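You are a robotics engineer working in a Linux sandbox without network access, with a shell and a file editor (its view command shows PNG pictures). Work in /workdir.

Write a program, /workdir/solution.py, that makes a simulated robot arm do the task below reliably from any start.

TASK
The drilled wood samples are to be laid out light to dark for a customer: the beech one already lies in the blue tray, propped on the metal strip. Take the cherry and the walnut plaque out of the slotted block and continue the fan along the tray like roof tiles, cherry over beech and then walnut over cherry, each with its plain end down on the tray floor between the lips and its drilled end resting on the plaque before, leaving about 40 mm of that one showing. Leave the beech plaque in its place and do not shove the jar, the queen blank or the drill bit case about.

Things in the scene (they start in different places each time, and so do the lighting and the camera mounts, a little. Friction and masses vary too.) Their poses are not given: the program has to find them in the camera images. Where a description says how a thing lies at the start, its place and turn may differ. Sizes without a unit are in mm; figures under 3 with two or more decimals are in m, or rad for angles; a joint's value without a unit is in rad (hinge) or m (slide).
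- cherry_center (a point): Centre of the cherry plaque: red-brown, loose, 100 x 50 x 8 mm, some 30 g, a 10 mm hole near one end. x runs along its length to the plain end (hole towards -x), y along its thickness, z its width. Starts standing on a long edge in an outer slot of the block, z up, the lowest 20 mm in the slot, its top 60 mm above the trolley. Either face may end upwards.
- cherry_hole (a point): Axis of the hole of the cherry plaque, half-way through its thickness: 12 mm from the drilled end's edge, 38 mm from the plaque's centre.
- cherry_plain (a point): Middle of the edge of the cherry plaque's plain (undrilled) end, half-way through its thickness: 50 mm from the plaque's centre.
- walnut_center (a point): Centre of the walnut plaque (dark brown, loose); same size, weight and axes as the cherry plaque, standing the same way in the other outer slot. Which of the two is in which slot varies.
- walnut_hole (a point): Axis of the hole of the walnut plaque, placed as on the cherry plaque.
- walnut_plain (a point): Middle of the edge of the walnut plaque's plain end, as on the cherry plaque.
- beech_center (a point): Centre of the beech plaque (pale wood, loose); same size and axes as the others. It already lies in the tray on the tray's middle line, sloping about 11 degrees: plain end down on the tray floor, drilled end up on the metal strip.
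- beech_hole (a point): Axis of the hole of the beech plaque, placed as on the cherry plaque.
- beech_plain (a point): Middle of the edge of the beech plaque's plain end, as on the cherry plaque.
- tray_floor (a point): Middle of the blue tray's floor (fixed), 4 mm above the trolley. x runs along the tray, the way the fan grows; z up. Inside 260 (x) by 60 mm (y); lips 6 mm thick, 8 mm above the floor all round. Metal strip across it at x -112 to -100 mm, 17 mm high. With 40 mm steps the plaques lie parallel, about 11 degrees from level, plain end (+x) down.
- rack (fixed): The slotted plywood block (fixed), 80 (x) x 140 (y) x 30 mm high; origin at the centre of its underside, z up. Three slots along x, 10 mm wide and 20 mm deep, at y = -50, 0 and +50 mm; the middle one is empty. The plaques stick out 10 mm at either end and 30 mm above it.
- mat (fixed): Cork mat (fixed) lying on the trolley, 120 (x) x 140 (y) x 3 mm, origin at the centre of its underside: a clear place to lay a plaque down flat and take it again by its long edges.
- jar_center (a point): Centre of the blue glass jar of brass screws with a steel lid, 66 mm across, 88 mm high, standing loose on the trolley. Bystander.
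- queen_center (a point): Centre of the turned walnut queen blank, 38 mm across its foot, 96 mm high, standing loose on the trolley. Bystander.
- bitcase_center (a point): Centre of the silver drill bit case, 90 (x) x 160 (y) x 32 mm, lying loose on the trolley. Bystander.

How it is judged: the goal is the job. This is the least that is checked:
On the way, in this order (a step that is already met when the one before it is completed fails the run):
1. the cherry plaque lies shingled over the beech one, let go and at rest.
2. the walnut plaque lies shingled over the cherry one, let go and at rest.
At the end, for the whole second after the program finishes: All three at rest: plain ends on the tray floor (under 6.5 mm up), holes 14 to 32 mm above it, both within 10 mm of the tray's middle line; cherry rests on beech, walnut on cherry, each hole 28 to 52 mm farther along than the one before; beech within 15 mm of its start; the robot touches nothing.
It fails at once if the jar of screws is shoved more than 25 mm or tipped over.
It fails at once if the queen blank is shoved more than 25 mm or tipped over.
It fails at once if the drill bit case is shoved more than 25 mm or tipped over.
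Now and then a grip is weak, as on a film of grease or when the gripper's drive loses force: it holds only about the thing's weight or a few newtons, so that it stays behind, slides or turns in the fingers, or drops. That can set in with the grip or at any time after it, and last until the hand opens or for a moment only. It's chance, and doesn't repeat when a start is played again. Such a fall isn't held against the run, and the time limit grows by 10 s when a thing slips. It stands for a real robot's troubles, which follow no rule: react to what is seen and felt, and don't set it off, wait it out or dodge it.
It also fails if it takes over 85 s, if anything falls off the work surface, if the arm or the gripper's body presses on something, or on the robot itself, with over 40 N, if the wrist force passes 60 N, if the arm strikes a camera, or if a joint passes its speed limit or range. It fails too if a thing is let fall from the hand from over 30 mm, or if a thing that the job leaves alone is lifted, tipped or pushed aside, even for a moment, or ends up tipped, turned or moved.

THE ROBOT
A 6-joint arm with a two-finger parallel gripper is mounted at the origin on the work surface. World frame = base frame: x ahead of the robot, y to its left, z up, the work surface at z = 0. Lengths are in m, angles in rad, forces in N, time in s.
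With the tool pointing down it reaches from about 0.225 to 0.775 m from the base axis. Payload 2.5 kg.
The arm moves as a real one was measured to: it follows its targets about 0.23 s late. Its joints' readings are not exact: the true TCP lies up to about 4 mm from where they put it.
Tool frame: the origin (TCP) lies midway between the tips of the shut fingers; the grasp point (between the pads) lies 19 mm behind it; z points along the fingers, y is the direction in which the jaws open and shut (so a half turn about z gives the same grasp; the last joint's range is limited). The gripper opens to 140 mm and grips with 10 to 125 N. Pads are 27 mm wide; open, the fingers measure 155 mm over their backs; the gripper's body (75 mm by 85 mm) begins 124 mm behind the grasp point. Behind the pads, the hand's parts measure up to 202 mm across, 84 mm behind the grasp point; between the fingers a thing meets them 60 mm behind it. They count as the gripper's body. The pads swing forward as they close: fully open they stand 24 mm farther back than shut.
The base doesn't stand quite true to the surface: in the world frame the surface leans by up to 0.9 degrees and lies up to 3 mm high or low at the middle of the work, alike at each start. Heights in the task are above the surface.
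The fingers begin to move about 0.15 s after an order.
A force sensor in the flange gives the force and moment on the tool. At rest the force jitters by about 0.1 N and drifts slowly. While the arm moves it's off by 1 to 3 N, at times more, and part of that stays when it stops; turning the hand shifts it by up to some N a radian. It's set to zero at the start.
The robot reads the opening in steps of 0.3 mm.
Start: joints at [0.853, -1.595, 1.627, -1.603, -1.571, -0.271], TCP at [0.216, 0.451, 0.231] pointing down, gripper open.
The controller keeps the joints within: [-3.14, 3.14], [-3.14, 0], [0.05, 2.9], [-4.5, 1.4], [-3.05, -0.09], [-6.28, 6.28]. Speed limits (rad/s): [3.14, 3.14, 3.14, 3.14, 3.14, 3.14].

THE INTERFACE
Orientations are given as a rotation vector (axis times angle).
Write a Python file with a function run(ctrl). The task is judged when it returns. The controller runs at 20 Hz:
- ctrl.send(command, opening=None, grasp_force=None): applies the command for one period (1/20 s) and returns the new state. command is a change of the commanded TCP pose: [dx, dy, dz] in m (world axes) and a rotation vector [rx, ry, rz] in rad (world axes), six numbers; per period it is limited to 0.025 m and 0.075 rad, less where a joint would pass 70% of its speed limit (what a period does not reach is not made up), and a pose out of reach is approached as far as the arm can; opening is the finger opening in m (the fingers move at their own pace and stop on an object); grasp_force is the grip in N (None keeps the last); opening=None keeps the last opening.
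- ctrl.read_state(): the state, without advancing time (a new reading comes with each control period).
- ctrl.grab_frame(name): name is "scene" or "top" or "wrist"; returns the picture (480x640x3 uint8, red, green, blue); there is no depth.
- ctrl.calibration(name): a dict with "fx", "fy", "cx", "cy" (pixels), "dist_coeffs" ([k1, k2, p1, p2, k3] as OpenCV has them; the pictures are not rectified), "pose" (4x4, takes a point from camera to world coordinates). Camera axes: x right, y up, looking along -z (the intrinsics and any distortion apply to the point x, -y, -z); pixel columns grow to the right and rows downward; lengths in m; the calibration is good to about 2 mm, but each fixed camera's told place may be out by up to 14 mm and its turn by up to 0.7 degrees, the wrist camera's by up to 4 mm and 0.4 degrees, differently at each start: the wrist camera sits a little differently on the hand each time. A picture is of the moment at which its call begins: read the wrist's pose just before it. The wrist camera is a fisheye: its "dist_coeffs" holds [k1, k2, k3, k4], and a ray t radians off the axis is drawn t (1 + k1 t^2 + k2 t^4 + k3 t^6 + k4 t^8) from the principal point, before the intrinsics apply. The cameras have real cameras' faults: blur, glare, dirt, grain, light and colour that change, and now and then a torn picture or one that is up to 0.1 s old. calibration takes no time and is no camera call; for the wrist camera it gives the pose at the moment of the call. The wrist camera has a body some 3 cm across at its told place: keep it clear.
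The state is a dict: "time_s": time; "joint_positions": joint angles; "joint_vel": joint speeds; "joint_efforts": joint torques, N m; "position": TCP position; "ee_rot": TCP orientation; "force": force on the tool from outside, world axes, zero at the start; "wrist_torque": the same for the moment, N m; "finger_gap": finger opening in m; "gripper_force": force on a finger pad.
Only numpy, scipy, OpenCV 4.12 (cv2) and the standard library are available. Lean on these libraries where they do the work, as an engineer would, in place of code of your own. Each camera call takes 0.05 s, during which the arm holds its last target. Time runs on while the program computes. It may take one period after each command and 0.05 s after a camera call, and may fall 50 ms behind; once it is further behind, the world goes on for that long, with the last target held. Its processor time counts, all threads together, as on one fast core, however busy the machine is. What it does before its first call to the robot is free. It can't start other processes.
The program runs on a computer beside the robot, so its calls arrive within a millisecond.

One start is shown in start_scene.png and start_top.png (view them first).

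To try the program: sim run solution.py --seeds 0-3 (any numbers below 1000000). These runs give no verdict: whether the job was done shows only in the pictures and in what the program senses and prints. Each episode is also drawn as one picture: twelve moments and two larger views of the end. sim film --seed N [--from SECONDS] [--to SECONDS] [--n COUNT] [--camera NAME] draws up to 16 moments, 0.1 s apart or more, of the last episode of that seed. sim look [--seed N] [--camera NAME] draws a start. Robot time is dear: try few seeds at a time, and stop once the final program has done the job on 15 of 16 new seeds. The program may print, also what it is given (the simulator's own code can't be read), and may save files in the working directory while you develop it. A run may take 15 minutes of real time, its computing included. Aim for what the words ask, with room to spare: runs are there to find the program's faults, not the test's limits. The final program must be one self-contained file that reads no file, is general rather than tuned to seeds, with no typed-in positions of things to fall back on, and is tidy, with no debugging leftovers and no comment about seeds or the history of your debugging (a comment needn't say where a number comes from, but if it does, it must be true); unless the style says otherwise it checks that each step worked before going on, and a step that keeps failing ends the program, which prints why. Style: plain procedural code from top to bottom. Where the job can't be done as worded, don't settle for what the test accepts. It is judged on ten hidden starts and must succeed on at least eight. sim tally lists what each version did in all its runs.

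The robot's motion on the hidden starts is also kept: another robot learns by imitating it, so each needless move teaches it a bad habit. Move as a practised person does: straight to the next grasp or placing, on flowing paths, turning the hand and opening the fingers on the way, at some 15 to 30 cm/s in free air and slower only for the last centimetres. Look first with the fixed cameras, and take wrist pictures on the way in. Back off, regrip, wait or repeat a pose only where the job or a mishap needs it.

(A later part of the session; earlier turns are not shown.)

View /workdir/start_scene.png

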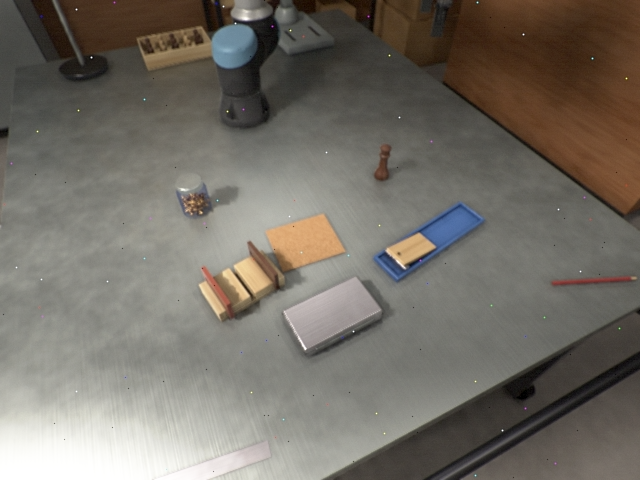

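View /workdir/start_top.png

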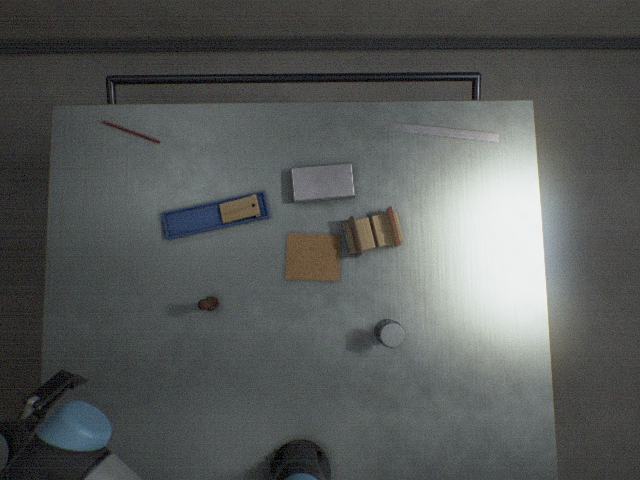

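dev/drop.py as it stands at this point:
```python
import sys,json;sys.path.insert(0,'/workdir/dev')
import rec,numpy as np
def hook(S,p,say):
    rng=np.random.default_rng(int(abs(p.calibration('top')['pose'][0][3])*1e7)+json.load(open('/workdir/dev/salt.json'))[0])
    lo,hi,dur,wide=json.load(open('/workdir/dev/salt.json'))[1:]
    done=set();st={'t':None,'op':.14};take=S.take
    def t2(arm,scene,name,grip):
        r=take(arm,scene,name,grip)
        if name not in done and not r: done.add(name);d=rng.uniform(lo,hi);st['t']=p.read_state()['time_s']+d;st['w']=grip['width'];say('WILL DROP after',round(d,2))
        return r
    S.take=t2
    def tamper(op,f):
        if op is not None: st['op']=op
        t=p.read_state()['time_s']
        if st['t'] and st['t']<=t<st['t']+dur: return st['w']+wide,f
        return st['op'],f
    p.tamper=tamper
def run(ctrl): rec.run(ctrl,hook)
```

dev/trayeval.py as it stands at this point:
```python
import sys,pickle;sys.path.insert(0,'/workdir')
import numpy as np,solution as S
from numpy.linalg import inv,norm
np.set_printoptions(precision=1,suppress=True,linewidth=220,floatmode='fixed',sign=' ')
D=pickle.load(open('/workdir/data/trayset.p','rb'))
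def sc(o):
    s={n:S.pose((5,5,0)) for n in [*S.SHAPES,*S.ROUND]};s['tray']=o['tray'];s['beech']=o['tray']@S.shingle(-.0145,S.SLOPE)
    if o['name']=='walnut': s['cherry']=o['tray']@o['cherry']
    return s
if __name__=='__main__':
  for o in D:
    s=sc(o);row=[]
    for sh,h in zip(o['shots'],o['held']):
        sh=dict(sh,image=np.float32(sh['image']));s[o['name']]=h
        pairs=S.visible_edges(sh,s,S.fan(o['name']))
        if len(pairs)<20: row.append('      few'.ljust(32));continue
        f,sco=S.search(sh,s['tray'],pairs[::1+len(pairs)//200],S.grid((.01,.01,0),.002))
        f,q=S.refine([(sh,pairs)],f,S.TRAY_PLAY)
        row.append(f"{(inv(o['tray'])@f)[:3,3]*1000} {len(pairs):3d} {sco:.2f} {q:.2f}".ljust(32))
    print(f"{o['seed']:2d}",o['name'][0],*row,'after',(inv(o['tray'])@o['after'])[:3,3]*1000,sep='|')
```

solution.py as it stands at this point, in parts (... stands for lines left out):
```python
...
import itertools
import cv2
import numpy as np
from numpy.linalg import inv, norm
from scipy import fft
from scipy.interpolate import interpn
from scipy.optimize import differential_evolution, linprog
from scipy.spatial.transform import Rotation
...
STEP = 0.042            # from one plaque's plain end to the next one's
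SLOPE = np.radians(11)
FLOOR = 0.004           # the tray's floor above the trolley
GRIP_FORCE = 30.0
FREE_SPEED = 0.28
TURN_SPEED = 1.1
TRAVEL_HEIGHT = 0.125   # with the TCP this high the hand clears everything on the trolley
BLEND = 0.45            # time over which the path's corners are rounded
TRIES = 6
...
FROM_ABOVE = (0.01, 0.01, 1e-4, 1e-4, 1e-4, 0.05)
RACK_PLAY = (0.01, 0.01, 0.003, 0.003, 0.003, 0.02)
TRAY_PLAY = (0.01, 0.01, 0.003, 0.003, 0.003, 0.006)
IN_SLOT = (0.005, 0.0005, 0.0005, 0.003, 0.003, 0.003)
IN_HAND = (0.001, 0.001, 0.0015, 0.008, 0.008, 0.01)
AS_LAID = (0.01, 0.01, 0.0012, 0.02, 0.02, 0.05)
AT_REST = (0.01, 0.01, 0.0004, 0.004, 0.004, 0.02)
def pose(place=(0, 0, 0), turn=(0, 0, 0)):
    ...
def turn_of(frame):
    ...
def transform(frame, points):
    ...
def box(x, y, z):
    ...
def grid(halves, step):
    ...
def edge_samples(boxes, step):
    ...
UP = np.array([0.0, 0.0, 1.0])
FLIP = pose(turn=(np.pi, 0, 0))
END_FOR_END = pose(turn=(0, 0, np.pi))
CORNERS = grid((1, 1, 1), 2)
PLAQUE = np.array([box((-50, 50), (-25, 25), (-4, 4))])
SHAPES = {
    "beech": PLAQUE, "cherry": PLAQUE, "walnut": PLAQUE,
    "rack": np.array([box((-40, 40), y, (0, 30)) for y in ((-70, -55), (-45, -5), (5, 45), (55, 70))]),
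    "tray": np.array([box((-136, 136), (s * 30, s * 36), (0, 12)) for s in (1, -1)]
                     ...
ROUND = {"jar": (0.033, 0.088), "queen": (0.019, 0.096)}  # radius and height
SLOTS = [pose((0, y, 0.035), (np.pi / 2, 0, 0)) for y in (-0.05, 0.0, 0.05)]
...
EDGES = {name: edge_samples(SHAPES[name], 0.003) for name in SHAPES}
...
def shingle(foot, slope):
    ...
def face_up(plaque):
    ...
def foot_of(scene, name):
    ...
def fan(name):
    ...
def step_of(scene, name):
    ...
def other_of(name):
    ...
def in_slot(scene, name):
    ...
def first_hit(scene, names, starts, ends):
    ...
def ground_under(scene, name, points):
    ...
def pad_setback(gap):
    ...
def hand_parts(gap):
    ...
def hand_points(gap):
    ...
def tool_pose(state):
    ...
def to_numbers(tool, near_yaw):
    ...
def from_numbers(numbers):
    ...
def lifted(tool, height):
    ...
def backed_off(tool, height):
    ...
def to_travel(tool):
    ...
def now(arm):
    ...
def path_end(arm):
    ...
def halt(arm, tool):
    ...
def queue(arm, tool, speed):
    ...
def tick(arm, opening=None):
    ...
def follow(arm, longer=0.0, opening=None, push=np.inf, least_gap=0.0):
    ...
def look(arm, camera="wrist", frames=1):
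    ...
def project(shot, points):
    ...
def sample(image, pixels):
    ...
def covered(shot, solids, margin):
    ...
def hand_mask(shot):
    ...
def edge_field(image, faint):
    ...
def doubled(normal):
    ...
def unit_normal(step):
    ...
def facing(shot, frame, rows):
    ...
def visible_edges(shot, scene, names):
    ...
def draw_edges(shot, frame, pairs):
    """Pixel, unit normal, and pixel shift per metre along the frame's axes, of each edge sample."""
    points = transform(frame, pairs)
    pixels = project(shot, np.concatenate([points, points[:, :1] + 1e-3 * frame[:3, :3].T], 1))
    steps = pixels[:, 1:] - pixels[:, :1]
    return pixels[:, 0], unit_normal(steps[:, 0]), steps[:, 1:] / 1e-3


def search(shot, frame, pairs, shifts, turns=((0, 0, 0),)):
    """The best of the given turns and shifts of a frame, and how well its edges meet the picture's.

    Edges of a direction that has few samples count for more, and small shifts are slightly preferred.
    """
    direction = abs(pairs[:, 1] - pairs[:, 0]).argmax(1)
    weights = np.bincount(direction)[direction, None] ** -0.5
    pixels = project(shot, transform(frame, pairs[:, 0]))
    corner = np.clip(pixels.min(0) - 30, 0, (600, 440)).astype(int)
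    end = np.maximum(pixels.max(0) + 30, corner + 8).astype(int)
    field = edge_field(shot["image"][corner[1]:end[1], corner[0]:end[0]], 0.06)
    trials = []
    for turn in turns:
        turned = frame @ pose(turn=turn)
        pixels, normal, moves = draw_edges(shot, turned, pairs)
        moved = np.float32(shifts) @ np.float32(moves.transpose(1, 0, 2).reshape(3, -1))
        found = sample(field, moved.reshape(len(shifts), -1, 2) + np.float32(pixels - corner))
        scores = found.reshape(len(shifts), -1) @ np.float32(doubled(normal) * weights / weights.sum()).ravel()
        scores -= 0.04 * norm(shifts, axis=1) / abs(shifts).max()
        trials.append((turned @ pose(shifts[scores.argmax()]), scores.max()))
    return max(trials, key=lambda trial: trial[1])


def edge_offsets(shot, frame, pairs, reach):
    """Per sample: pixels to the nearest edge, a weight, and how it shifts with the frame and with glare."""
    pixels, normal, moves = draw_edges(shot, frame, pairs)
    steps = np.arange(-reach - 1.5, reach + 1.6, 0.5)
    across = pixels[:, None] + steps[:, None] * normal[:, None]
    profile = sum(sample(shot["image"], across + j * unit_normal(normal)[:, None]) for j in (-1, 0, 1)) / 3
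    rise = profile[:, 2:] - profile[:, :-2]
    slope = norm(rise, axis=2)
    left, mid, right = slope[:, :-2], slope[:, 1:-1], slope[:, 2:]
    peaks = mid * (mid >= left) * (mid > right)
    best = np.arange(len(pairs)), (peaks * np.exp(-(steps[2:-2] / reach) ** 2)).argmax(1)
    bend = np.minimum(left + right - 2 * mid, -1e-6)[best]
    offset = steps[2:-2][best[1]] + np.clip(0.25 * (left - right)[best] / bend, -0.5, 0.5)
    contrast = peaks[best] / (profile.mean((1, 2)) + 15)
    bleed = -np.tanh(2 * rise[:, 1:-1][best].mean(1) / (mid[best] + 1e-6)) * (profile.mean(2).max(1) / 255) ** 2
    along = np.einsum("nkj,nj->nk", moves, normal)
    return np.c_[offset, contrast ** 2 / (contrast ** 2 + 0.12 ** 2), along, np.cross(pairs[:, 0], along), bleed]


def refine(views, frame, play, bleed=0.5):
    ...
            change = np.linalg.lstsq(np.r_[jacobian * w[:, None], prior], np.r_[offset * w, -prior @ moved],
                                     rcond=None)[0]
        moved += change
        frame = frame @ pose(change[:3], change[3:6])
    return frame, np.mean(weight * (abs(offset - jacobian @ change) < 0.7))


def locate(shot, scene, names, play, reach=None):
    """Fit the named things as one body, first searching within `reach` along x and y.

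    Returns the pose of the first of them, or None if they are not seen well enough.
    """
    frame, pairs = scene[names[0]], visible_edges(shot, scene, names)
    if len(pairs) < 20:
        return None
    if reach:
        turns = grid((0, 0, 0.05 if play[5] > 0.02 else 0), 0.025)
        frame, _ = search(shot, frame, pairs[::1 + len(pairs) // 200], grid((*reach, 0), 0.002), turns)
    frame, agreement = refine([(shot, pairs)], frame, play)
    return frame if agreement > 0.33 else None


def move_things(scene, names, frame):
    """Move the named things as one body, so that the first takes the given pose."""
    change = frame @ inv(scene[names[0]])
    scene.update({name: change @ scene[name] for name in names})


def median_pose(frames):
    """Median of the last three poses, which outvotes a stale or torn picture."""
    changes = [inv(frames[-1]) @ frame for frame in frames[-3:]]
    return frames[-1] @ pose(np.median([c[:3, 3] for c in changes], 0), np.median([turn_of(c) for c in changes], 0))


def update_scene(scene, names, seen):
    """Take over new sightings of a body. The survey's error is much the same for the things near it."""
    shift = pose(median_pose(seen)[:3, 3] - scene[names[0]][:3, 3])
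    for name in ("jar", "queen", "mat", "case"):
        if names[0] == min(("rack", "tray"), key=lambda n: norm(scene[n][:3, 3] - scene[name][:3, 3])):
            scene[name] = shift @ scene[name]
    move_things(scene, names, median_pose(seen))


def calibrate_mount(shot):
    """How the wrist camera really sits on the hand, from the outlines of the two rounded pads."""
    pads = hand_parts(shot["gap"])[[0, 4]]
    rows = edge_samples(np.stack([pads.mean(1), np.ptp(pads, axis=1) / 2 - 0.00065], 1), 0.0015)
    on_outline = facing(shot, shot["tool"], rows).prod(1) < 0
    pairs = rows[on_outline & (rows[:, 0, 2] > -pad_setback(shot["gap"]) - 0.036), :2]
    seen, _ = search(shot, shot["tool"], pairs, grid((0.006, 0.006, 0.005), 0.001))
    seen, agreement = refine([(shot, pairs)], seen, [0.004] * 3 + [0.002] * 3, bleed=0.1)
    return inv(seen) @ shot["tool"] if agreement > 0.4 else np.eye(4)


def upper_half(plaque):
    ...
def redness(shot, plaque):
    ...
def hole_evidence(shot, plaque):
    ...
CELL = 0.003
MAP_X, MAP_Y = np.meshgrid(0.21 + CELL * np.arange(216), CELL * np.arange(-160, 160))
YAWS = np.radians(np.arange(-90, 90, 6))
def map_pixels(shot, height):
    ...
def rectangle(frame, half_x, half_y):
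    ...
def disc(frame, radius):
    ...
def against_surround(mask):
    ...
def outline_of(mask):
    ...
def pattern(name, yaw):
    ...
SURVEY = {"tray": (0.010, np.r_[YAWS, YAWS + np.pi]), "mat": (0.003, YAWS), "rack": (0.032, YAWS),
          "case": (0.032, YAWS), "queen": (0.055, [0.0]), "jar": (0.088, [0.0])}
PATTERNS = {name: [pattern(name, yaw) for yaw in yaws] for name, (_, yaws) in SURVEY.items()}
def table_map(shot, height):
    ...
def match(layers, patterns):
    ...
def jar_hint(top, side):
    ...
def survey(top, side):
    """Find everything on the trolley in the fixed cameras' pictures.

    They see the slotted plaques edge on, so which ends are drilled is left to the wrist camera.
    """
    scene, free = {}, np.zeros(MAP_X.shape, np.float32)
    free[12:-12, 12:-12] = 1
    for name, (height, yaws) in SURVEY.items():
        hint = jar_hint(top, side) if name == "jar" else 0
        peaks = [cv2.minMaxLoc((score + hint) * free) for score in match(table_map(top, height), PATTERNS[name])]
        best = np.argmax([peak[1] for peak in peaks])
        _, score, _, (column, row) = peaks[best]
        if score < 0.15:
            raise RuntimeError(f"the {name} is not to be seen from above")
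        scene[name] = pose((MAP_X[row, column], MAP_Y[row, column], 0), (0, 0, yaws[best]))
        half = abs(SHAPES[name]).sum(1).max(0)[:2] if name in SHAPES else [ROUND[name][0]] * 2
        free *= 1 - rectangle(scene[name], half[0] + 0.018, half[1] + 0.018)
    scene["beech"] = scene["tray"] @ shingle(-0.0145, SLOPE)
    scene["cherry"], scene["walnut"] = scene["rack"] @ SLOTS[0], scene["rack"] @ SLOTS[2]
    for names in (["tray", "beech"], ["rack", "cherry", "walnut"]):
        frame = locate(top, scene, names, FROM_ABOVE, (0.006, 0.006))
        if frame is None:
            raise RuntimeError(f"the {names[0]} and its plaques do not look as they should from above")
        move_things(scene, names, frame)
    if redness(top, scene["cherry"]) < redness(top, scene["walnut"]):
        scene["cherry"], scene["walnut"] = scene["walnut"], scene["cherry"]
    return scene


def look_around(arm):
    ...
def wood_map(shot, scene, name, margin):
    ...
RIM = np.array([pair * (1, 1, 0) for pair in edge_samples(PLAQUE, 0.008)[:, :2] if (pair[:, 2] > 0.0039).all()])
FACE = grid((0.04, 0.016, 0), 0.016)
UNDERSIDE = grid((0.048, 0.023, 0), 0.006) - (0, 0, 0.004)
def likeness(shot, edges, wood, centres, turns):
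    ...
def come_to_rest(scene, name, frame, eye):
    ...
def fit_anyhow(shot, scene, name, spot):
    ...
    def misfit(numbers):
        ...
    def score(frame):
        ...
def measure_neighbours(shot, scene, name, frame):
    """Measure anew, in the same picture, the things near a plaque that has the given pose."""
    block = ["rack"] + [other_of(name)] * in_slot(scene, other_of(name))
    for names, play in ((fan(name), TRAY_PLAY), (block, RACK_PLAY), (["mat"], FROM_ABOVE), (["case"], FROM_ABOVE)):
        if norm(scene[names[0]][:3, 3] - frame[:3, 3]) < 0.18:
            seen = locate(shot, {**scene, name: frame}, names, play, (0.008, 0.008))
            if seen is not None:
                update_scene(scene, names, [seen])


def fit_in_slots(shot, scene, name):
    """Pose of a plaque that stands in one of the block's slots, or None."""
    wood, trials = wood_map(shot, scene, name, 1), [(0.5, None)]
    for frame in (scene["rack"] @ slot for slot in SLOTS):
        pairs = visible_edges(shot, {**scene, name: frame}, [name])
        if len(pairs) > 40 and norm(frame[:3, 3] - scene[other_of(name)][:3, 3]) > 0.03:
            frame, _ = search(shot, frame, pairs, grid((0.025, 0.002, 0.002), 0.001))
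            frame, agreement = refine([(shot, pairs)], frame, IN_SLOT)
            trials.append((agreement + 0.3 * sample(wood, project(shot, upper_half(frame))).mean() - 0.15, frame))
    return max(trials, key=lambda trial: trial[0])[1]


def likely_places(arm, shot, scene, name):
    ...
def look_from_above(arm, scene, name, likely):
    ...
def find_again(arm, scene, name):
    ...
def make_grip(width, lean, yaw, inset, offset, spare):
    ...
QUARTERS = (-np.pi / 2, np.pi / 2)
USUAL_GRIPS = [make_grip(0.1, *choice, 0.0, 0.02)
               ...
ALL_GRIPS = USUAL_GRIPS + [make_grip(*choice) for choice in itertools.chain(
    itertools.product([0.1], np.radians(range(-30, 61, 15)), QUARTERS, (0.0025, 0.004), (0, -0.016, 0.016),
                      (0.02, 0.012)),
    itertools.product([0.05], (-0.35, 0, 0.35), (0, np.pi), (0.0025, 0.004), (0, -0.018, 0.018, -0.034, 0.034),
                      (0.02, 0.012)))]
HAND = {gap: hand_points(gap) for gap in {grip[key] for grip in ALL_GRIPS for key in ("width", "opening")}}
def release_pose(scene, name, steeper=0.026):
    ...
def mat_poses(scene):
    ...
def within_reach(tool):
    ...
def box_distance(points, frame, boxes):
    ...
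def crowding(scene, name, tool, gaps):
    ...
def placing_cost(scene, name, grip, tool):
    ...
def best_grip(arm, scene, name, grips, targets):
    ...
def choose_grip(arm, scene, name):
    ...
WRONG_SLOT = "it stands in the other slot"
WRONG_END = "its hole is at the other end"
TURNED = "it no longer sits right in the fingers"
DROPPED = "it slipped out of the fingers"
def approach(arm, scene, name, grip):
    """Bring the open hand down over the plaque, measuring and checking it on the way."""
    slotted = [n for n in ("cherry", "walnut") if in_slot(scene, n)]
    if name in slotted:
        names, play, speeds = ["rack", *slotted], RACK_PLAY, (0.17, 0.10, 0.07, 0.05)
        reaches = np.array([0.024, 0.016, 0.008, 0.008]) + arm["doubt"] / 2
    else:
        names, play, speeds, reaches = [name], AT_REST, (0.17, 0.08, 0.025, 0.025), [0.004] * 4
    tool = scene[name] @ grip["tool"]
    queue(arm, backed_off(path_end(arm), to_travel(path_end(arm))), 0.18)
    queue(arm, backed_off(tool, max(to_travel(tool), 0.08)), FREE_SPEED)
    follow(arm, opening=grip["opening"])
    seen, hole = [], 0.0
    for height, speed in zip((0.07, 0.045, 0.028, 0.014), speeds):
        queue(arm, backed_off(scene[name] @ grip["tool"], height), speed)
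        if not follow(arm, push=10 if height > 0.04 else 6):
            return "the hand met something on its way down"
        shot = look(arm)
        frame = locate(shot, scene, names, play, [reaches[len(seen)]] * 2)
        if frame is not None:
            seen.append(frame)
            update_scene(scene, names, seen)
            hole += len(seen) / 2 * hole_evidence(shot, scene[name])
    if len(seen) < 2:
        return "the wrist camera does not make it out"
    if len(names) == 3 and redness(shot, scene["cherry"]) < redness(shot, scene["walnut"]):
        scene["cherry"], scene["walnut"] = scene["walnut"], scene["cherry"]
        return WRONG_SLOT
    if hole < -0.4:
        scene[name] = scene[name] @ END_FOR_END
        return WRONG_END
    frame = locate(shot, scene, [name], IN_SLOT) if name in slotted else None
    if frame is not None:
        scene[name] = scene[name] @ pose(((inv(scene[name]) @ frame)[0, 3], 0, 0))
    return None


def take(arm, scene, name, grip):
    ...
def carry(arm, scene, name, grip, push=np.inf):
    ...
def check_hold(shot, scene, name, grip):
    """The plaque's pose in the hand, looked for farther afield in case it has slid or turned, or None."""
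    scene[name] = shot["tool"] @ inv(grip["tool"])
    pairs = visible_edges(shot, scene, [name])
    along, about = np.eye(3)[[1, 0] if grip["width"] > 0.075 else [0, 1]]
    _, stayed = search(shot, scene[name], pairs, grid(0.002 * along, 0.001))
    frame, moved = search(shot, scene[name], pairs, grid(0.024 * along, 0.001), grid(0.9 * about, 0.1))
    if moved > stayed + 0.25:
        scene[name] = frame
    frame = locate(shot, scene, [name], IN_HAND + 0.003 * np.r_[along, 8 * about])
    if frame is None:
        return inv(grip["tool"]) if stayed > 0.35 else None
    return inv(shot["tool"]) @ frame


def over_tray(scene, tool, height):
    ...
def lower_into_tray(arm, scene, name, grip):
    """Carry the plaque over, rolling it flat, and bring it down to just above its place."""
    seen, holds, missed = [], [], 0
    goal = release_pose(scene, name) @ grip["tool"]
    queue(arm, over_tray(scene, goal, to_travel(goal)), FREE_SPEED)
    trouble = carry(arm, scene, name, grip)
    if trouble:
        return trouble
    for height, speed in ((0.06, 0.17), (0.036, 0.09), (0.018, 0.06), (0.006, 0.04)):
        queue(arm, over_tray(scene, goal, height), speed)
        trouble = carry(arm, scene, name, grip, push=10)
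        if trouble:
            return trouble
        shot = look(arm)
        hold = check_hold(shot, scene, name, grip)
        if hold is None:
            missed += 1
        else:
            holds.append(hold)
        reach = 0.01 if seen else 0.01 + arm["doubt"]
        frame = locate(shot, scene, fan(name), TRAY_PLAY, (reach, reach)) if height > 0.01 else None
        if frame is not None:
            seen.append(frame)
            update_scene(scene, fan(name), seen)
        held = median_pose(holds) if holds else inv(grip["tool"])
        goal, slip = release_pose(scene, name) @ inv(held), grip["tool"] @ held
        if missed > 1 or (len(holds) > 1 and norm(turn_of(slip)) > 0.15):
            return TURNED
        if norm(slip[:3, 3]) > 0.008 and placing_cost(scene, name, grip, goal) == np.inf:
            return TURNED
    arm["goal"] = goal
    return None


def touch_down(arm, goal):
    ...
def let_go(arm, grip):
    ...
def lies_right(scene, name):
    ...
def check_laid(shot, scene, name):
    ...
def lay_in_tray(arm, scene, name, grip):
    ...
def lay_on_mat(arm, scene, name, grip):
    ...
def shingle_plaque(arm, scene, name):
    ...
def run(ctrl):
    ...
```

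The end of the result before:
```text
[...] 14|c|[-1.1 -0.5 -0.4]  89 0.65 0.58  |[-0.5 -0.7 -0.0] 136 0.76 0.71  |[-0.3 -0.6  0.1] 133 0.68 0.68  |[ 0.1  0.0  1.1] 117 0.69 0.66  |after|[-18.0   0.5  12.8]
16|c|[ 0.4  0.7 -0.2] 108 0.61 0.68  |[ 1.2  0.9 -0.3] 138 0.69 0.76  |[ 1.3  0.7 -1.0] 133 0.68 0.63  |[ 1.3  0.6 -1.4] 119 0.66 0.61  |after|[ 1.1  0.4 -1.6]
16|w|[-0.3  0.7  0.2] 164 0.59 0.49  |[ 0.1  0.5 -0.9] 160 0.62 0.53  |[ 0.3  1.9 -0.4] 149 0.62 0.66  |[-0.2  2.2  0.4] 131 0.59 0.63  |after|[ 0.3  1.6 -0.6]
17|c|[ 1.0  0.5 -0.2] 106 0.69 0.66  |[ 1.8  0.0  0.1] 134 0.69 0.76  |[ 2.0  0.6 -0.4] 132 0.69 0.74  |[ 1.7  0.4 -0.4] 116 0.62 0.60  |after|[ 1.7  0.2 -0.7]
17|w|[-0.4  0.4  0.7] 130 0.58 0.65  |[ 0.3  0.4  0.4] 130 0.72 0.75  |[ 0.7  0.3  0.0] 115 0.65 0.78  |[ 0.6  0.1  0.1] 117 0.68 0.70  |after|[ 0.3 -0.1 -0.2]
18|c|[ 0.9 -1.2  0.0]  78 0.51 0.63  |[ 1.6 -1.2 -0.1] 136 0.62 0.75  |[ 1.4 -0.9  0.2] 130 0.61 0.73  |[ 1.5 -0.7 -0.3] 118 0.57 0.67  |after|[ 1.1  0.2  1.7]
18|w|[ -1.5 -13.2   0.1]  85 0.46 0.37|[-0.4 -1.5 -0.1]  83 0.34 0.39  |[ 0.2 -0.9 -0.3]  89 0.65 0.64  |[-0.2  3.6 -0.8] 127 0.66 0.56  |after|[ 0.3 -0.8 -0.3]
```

```bash
cd /workdir && cat > dev/trayeval2.py <<'E'
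import sys;sys.path.insert(0,'/workdir/dev')
from trayeval import *
def scoremap(shot,frame,pairs,shifts):
    direction=abs(pairs[:,1]-pairs[:,0]).argmax(1);weights=np.bincount(direction)[direction,None]**-.5
    field=S.edge_field(shot['image'],.06)
    pixels,normal,moves=S.draw_edges(shot,frame,pairs)
    moved=np.float32(shifts)@np.float32(moves.transpose(1,0,2).reshape(3,-1))
    found=S.sample(field,moved.reshape(len(shifts),-1,2)+np.float32(pixels))
    return found.reshape(len(shifts),-1)@np.float32(S.doubled(normal)*weights/weights.sum()).ravel()
truth={(0,'c'):(-2.7,-3),(1,'c'):(-1.7,.8),(2,'w'):(.6,2.3),(3,'w'):(1.3,-4.1),(5,'c'):(-.6,-.6),(5,'w'):(.4,.6),(7,'w'):(.5,0),(14,'c'):(-.4,-.6),(0,'w'):(.5,0),(3,'c'):(-3.8,-2)}
def A(views,tray,lam,reach=.008):
    sh=S.grid((reach,reach,0),.001);sco=np.mean([scoremap(s,tray,p,sh) for s,p in views],0)-lam*(norm(sh,axis=1)/.01)**2
    return S.refine(views,tray@S.pose(sh[sco.argmax()]),S.TRAY_PLAY)[0]
def B(views,tray,reach):
    fr=[tray]
    for s,p in views:
        f,_=S.search(s,tray,p,S.grid((reach,reach,0),.002));f,q=S.refine([(s,p)],f,S.TRAY_PLAY)
        if q>.45: fr.append(f)
    return S.median_pose(fr)
E=[]
for o in D:
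    s=sc(o);views=[]
    for sh,h in zip(o['shots'],o['held']):
        sh=dict(sh,image=np.float32(sh['image']));s[o['name']]=h;views.append((sh,S.visible_edges(sh,s,S.fan(o['name']))))
    t=np.array(truth.get((o['seed'],o['name'][0]),(inv(o['tray'])@o['after'])[:2,3]*1000))
    res=[S.median_pose([x[0] for x in o['old']]),A(views[:3],o['tray'],.04),A(views[:3],o['tray'],.15),A(views,o['tray'],.04),A(views,o['tray'],.15),A(views[1:],o['tray'],.15),B(views[:3],o['tray'],.004),B(views,o['tray'],.004)]
    e=np.array([(inv(o['tray'])@f)[:2,3]*1000-t for f in res]);E.append(e)
    print(f"{o['seed']:2d}",o['name'][0],*e,sep='|')
E=np.array(E);print('rms',*np.sqrt((E**2).mean(0)));print('max',*abs(E).max(0))
E
python3 dev/trayeval2.py
```

```text
 0|c|[-6.3 -0.1]|[-0.4 -0.1]|[-0.4 -0.1]|[-0.5 -0.5]|[-0.5 -0.5]|[-0.5 -0.4]|[ 0.0  0.1]|[ 0.0  0.1]
 0|w|[ 6.1 -0.4]|[-0.1  0.1]|[-0.1  0.1]|[ 0.0  0.0]|[ 0.0  0.0]|[-0.0 -0.0]|[-0.1 -0.2]|[-0.0 -0.2]
 1|c|[-0.5 -0.4]|[-6.7  0.1]|[-6.6  0.0]|[-6.3 -0.4]|[ 0.0 -0.8]|[-0.0 -0.9]|[ 1.7 -0.2]|[-0.2 -0.2]
 1|w|[-4.4 -0.1]|[-6.4  0.2]|[-0.1  0.1]|[-0.2  0.0]|[-0.2  0.0]|[-0.2  0.0]|[-0.1  0.4]|[-0.1 -0.1]
 2|c|[-0.1 -1.1]|[-0.2 -0.2]|[-0.2 -0.2]|[-0.2 -0.0]|[-0.2 -0.0]|[-0.1  0.3]|[-0.3  0.0]|[-0.1  0.4]
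 2|w|[ 0.2 -1.5]|[-0.3 -0.4]|[-0.3 -0.4]|[-0.1 -0.2]|[-0.1 -0.2]|[ 0.2  0.0]|[-0.6 -0.3]|[-0.0 -0.2]
 3|c|[-5.0  4.9]|[-0.2 -0.2]|[-0.1 -0.1]|[-0.2 -0.2]|[-0.2 -0.2]|[-0.2 -0.0]|[-0.0  0.0]|[-0.1  0.1]
 3|w|[-0.4 -0.3]|[-0.0 -0.8]|[-0.0 -0.8]|[-0.2 -0.8]|[-0.0  4.3]|[ 0.1  5.1]|[ 0.0  2.0]|[ 0.0  4.5]
 4|c|[ 0.0 -0.2]|[ 0.0 -0.1]|[ 0.0 -0.1]|[ 0.0 -0.2]|[ 0.0 -0.2]|[ 0.1 -0.2]|[ 0.0 -0.0]|[ 0.1  0.0]
 4|w|[ 0.2  4.5]|[ 0.2  4.2]|[-0.2  2.1]|[ 0.1 -0.0]|[ 0.1  0.0]|[ 0.1 -0.1]|[ 0.1  0.2]|[ 0.1 -0.1]
 5|c|[-5.9 -0.8]|[-5.6 -0.8]|[ 0.1 -0.6]|[ 0.1 -0.7]|[ 0.1 -0.7]|[ 0.1 -0.7]|[ 0.1 -0.7]|[ 0.1 -0.5]
 5|w|[ 0.1 -0.1]|[-0.2  0.1]|[-0.2  0.1]|[-0.0  0.1]|[-0.0  0.1]|[-0.0  0.1]|[-0.1 -0.0]|[ 0.1 -0.0]
 6|c|[ 1.0 -0.7]|[ 1.0 -0.7]|[ 1.0 -0.7]|[ 1.0 -0.8]|[ 1.0 -0.8]|[ 1.0 -0.7]|[ 0.9 -0.7]|[ 1.0 -0.6]
 6|w|[ 0.4 -0.1]|[ 0.2  0.1]|[ 0.2  0.2]|[ 0.2  0.2]|[ 0.2  0.2]|[ 0.2  0.2]|[ 0.3 -0.1]|[ 0.2  0.2]
 7|c|[-0.1  1.3]|[-0.3  1.5]|[-0.3  1.5]|[-0.2  1.4]|[-0.3  1.4]|[-0.2  1.4]|[-0.3  1.5]|[-0.1  1.4]
 7|w|[-0.6  0.8]|[-0.2 -0.2]|[-0.2 -0.2]|[-0.1 -0.0]|[-0.1 -0.0]|[ 0.6  0.4]|[ 0.4 -0.0]|[ 0.4  0.8]
 8|c|[ 0.1 -0.3]|[ 0.3 -0.5]|[ 0.3 -0.5]|[ 0.2 -0.4]|[ 0.2 -0.4]|[ 0.2 -0.3]|[ 0.1 -0.3]|[ 0.1 -0.2]
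 8|w|[-0.5 -0.1]|[-0.5 -0.3]|[-0.5 -0.3]|[-0.6 -0.3]|[-0.6 -0.3]|[-0.4 -0.1]|[-0.3 -0.2]|[-0.3  0.1]
 9|c|[-0.1 -0.1]|[-0.1 -0.3]|[-0.1 -0.3]|[-0.1 -0.2]|[-0.1 -0.2]|[ 0.0 -0.0]|[-0.0 -0.1]|[-0.0  0.1]
 9|w|[-0.1 -0.1]|[-0.3 -0.4]|[-0.3 -0.4]|[-0.1 -0.2]|[-0.1 -0.2]|[ 0.1  0.1]|[-0.0 -0.2]|[-0.0  0.1]
10|c|[ 0.2 -0.2]|[-0.0 -0.3]|[-0.0 -0.3]|[-0.1 -0.3]|[-0.1 -0.3]|[ 0.0 -0.3]|[-0.1 -0.3]|[ 0.2 -0.2]
10|w|[ 0.1  0.7]|[-0.5  0.6]|[-0.6  0.6]|[-0.3  0.5]|[-0.3  0.5]|[-0.2  0.8]|[-0.3  0.6]|[-0.3  0.6]
11|c|[-0.1  0.4]|[-0.2  0.5]|[-0.2  0.5]|[-0.1  0.4]|[-0.1  0.4]|[-0.1  0.5]|[-0.3  0.7]|[-0.2  0.9]
11|w|[-0.1 -0.7]|[-0.3 -0.5]|[-0.3 -0.5]|[-0.2 -0.5]|[-0.2 -0.5]|[-0.2 -0.7]|[-0.2 -0.7]|[-0.1 -0.7]
13|c|[-0.0 -0.8]|[-2.4  0.3]|[-2.4  0.3]|[-2.2  0.3]|[-2.2  0.3]|[-2.0  0.4]|[-1.8 -0.2]|[-1.2  0.5]
14|c|[-0.1 -0.1]|[-0.2 -0.3]|[-0.2 -0.3]|[-0.2 -0.3]|[-0.2 -0.3]|[-0.1 -0.1]|[-0.1 -0.0]|[ 0.1 -0.0]
16|c|[ 0.0  0.4]|[-0.0  0.3]|[-0.0  0.3]|[ 0.0  0.3]|[ 0.0  0.3]|[ 0.1  0.4]|[ 0.0  0.4]|[ 0.1  0.4]
16|w|[-0.0  0.3]|[-0.3 -0.5]|[-0.3 -0.5]|[-0.3 -0.3]|[-0.3 -0.3]|[-0.2 -0.2]|[-0.2 -0.9]|[-0.2  0.3]
17|c|[ 0.1  0.3]|[ 0.1  0.0]|[ 0.1  0.0]|[ 0.1 -0.0]|[ 0.1 -0.0]|[ 0.2  0.0]|[ 0.1  0.3]|[ 0.1  0.2]
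17|w|[ 0.1  0.4]|[ 0.1  0.5]|[ 0.1  0.5]|[ 0.2  0.4]|[ 0.1  0.4]|[ 0.2  0.4]|[-0.1  0.5]|[ 0.3  0.4]
18|c|[ 0.3 -1.4]|[ 0.3 -1.5]|[ 0.3 -1.5]|[ 0.3 -1.4]|[ 0.3 -1.4]|[ 0.4 -1.3]|[ 0.3 -1.4]|[ 0.4 -1.1]
18|w|[ 0.0 -5.9]|[-0.1 -0.2]|[-0.1 -0.2]|[-0.3 -0.2]|[-0.3 -0.2]|[-0.3 -0.3]|[-0.2  0.4]|[-0.3 -0.1]
rms [ 2.2  1.7] [ 2.0  0.9] [ 1.3  0.6] [ 1.2  0.5] [ 0.5  0.9] [ 0.4  1.0] [ 0.5  0.6] [ 0.3  0.9]
max [ 6.3  5.9] [ 6.7  4.2] [ 6.6  2.1] [ 6.3  1.4] [ 2.2  4.3] [ 2.0  5.1] [ 1.8  2.0] [ 1.2  4.5]
```

```bash
cd /workdir && python3 - <<'E'
import re
s=open('solution.py').read()
def rep(a,b):
    global s
    assert s.count(a)==1,(s.count(a),a)
    s=s.replace(a,b)
a=s.index('def search(');b=s.index('def edge_offsets')
s=s[:a]+'''def edge_scores(shot, pairs, frames, shifts):
    """How well the edges meet the picture's, for each frame and each shift along its axes.

    Edges of a direction that has few samples count for more.
    """
    direction = abs(pairs[:, 1] - pairs[:, 0]).argmax(1)
    weights = np.bincount(direction)[direction, None] ** -0.5
    pixels = project(shot, transform(frames[len(frames) // 2], pairs[:, 0]))
    corner = np.clip(pixels.min(0) - 30, 0, (600, 440)).astype(int)
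    end = np.maximum(pixels.max(0) + 30, corner + 8).astype(int)
    field = edge_field(shot["image"][corner[1]:end[1], corner[0]:end[0]], 0.06)
    scores = []
    for frame in frames:
        pixels, normal, moves = draw_edges(shot, frame, pairs)
        moved = np.float32(shifts) @ np.float32(moves.transpose(1, 0, 2).reshape(3, -1))
        found = sample(field, moved.reshape(len(shifts), -1, 2) + np.float32(pixels - corner))
        scores.append(found.reshape(len(shifts), -1) @ np.float32(doubled(normal) * weights / weights.sum()).ravel())
    return scores


def search(views, frame, shifts, turns=((0, 0, 0),)):
    """The turn and shift of a frame that suit (shot, pairs) views best, and the score. Small shifts win a tie."""
    frames = [frame @ pose(turn=turn) for turn in turns]
    scores = np.mean([edge_scores(shot, pairs[::1 + len(pairs) // 200], frames, shifts) for shot, pairs in views], 0)
    scores -= 0.04 * norm(shifts, axis=1) / abs(shifts).max()
    turn, shift = np.unravel_index(scores.argmax(), scores.shape)
    return frames[turn] @ pose(shifts[shift]), scores.max()


'''+s[b:]
a=s.index('def locate(');b=s.index('def move_things')
s=s[:a]+'''def fit(views, frame, play, reach=None):
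    """Fit a frame to (shot, pairs) views, first searching within `reach` along x and y. None if it won't fit."""
    views = [(shot, pairs) for shot, pairs in views if len(pairs) >= 20]
    if not views:
        return None
    if reach:
        turns = grid((0, 0, 0.05 if play[5] > 0.02 else 0), 0.025)
        frame, _ = search(views, frame, grid((*reach, 0), 0.002), turns)
    frame, agreement = refine(views, frame, play)
    return frame if agreement > 0.33 else None


def locate(shot, scene, names, play, reach=None):
    """Fit the named things to one picture as one body. Returns the pose of the first of them, or None."""
    return fit([(shot, visible_edges(shot, scene, names))], scene[names[0]], play, reach)


'''+s[b:]
rep('''def update_scene(scene, names, seen):
    """Take over new sightings of a body. The survey's error is much the same for the things near it."""
    shift = pose(median_pose(seen)[:3, 3] - scene[names[0]][:3, 3])''','''def update_scene(scene, names, frame):
    """Take over a body's measured pose. The survey's error is much the same for the things near it."""
    shift = pose(frame[:3, 3] - scene[names[0]][:3, 3])''')
rep("    move_things(scene, names, median_pose(seen))","    move_things(scene, names, frame)")
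rep('''    pairs = rows[on_outline & (rows[:, 0, 2] > -pad_setback(shot["gap"]) - 0.036), :2]
    seen, _ = search(shot, shot["tool"], pairs, grid((0.006, 0.006, 0.005), 0.001))
    seen, agreement = refine([(shot, pairs)], seen,''','''    views = [(shot, rows[on_outline & (rows[:, 0, 2] > -pad_setback(shot["gap"]) - 0.036), :2])]
    seen, _ = search(views, shot["tool"], grid((0.006, 0.006, 0.005), 0.001))
    seen, agreement = refine(views, seen,''')
rep('''    block = ["rack"] + [other_of(name)] * in_slot(scene, other_of(name))''','''    block = ["rack", other_of(name)] if in_slot(scene, other_of(name)) else ["rack"]''')
rep("update_scene(scene, names, [seen])","update_scene(scene, names, seen)")
rep("search(shot, frame, pairs, grid((0.025","search([(shot, pairs)], frame, grid((0.025")
rep("            update_scene(scene, names, seen)\n            hole","            update_scene(scene, names, median_pose(seen))\n            hole")
rep('''    pairs = visible_edges(shot, scene, [name])
    along,''','''    views = [(shot, visible_edges(shot, scene, [name]))]
    along,''')
rep("search(shot, scene[name], pairs, grid(0.002","search(views, scene[name], grid(0.002")
rep("search(shot, scene[name], pairs, grid(0.024","search(views, scene[name], grid(0.024")
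rep('''    """Carry the plaque over, rolling it flat, and bring it down to just above its place."""
    seen, holds, missed = [], [], 0
''','''    """Carry the plaque over, rolling it flat, and bring it down to just above its place.

    It hides much of the fan, so the tray is fitted to all the pictures taken on the way down together.
    """
    views, holds, missed, expected = [], [], 0, scene["tray"]
''')
rep('''        reach = 0.01 if seen else 0.01 + arm["doubt"]
        frame = locate(shot, scene, fan(name), TRAY_PLAY, (reach, reach)) if height > 0.01 else None
        if frame is not None:
            seen.append(frame)
            update_scene(scene, fan(name), seen)
''','''        views.append((shot, visible_edges(shot, scene, fan(name))))
        frame = fit(views, expected, TRAY_PLAY, [0.006 + arm["doubt"]] * 2)
        if frame is not None:
            update_scene(scene, fan(name), frame)
''')
open('solution.py','w').write(s)
E
cat > dev/trayeval3.py <<'E'
import sys,time;sys.path.insert(0,'/workdir/dev')
from trayeval import *
truth={(0,'c'):(-2.7,-3),(1,'c'):(-1.7,.8),(2,'w'):(.6,2.3),(3,'w'):(1.3,-4.1),(5,'c'):(-.6,-.6),(5,'w'):(.4,.6),(7,'w'):(.5,0),(14,'c'):(-.4,-.6),(0,'w'):(.5,0),(3,'c'):(-3.8,-2)}
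E=[]
for o in D:
    s=sc(o);views=[];row=[];T=[]
    t=np.array(truth.get((o['seed'],o['name'][0]),(inv(o['tray'])@o['after'])[:2,3]*1000))
    for sh,h in zip(o['shots'],o['held']):
        sh=dict(sh,image=np.float32(sh['image']));s[o['name']]=h;t0=time.time();views.append((sh,S.visible_edges(sh,s,S.fan(o['name']))))
        f=S.fit(views,o['tray'],S.TRAY_PLAY,(.006,.006));T.append(time.time()-t0)
        if f is not None: S.move_things(s,S.fan(o['name']),f)
        row.append((inv(o['tray'])@s['tray'])[:2,3]*1000-t)
    E.append(row);print(f"{o['seed']:2d}",o['name'][0],*row,np.array(T)*1000,sep='|')
E=np.array(E);print('rms',*np.sqrt((E**2).mean(0)));print('max',*abs(E).max(0))
E
python3 dev/trayeval3.py
```

```text
 0|c|[ 0.2 -1.7]|[ 0.2 -1.6]|[ 0.2 -1.6]|[ 0.1 -1.6]|[ 16.3  20.6  26.4  33.5]
 0|w|[-0.1 -0.3]|[ 0.1 -0.3]|[-0.1  0.1]|[ 0.0  0.0]|[ 15.8  21.4  28.5  35.5]
 1|c|[-0.5  0.1]|[-0.3 -0.2]|[-6.5 -0.0]|[-6.5 -0.2]|[ 11.4  18.7  22.7  31.7]
 1|w|[-6.5  0.7]|[-5.9 -0.4]|[-5.7 -0.2]|[-0.1  0.1]|[ 13.1  24.6  37.6  43.1]
 2|c|[-0.6 -0.4]|[-0.2 -0.3]|[-0.2 -0.2]|[-0.2 -0.0]|[ 16.0  27.3  41.6  52.2]
 2|w|[-1.0 -0.3]|[-0.4 -0.5]|[-0.3 -0.4]|[-0.2 -0.3]|[ 24.8  32.4  47.2  57.3]
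 3|c|[-0.0 -0.6]|[-0.1 -0.3]|[-0.1 -0.0]|[-0.2 -0.1]|[ 19.4  33.6  41.8  55.9]
 3|w|[ 0.6 -1.0]|[ 0.4 -1.0]|[-0.2 -0.7]|[-0.4 -0.3]|[ 23.4  32.7  42.2  56.3]
 4|c|[-0.2 -0.4]|[ 0.0 -0.1]|[ 0.0 -0.1]|[ 0.0 -0.2]|[ 21.2  28.7  42.1  56.1]
 4|w|[-0.6  3.7]|[-0.2  4.1]|[ 0.2  5.1]|[ 0.1  5.6]|[ 21.6  30.1  39.1  48.5]
 5|c|[-0.1 -5.5]|[-5.7 -1.2]|[-5.7 -0.9]|[ 0.1 -0.7]|[ 17.8  26.0  35.9  48.6]
 5|w|[ 0.1 -0.8]|[-0.5  0.4]|[-0.2  0.1]|[-0.0  0.1]|[ 18.3  28.6  42.0  42.1]
 6|c|[ 0.8 -6.7]|[ 0.9 -1.4]|[ 1.0 -0.8]|[ 1.0 -0.9]|[ 17.6  26.8  38.4  49.4]
 6|w|[ 0.3 -1.3]|[ 0.7 -0.6]|[ 0.2  0.1]|[ 0.2  0.2]|[ 17.5  25.0  36.0  41.3]
 7|c|[-0.7  1.6]|[-0.4  1.4]|[-0.3  1.4]|[-0.2  1.4]|[ 21.4  27.1  21.4  27.1]
 7|w|[-0.5 -0.3]|[-0.2 -0.3]|[-0.2 -0.2]|[-0.1 -0.1]|[ 11.6  17.5  21.8  26.9]
 8|c|[-0.3 -0.3]|[ 0.0 -0.5]|[ 0.3 -0.5]|[ 0.2 -0.4]|[ 10.1  15.7  20.9  26.5]
 8|w|[-0.3 -0.6]|[-0.5 -0.4]|[-0.5 -0.3]|[-0.6 -0.3]|[ 10.8  17.2  22.8  27.5]
 9|c|[-0.9 -0.5]|[-0.4 -0.3]|[-0.1 -0.3]|[-0.1 -0.2]|[  9.2  14.7  20.4  24.8]
 9|w|[-1.2 -1.0]|[-0.7 -0.7]|[-0.3 -0.4]|[-0.2 -0.2]|[ 10.9  16.0  21.0  26.3]
10|c|[-0.8 -0.3]|[-0.3 -0.5]|[-0.0 -0.3]|[-0.1 -0.3]|[ 10.6  15.1  21.3  28.1]
10|w|[-0.8  0.5]|[-0.4  0.5]|[-0.5  0.5]|[-0.2  0.5]|[ 11.5  18.7  24.9  29.9]
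11|c|[-1.8  0.7]|[-0.4  0.5]|[-0.2  0.5]|[-0.1  0.4]|[ 10.9  16.7  22.9  28.3]
11|w|[-0.6 -0.1]|[-0.3 -0.4]|[-0.3 -0.5]|[-0.2 -0.5]|[ 12.4  22.0  31.3  33.7]
13|c|[-1.9 -0.2]|[-3.0  0.3]|[-2.5  0.3]|[-2.2  0.3]|[ 11.5  19.5  24.8  30.3]
14|c|[-0.7  0.1]|[-0.2 -0.3]|[-0.2 -0.3]|[-0.2 -0.3]|[  9.4  14.4  20.1  25.1]
16|c|[-0.7  0.3]|[-0.1  0.4]|[-0.0  0.3]|[-0.0  0.3]|[  9.2  13.9  20.6  27.9]
16|w|[-0.6 -0.9]|[-0.4 -1.1]|[-0.3 -0.5]|[-0.3 -0.3]|[ 11.8  17.7  22.8  27.8]
17|c|[-0.6  0.3]|[-0.2  0.0]|[ 0.1  0.0]|[ 0.1  0.0]|[  9.1  14.0  20.6  27.2]
17|w|[-0.7  0.5]|[-0.1  0.5]|[ 0.1  0.4]|[ 0.1  0.4]|[ 10.6  15.5  20.0  23.5]
18|c|[-0.2 -1.4]|[ 0.3 -1.5]|[ 0.3 -1.5]|[ 0.3 -1.4]|[  8.7  13.4  19.5  24.2]
18|w|[-1.9  0.1]|[-1.0 -0.4]|[-0.1 -0.4]|[-0.2 -0.4]|[  9.4  14.2  19.7  25.2]
rms [ 1.4  1.8] [ 1.6  1.0] [ 1.9  1.1] [ 1.2  1.1]
max [ 6.5  6.7] [ 5.9  4.1] [ 6.5  5.1] [ 6.5  5.6]
```

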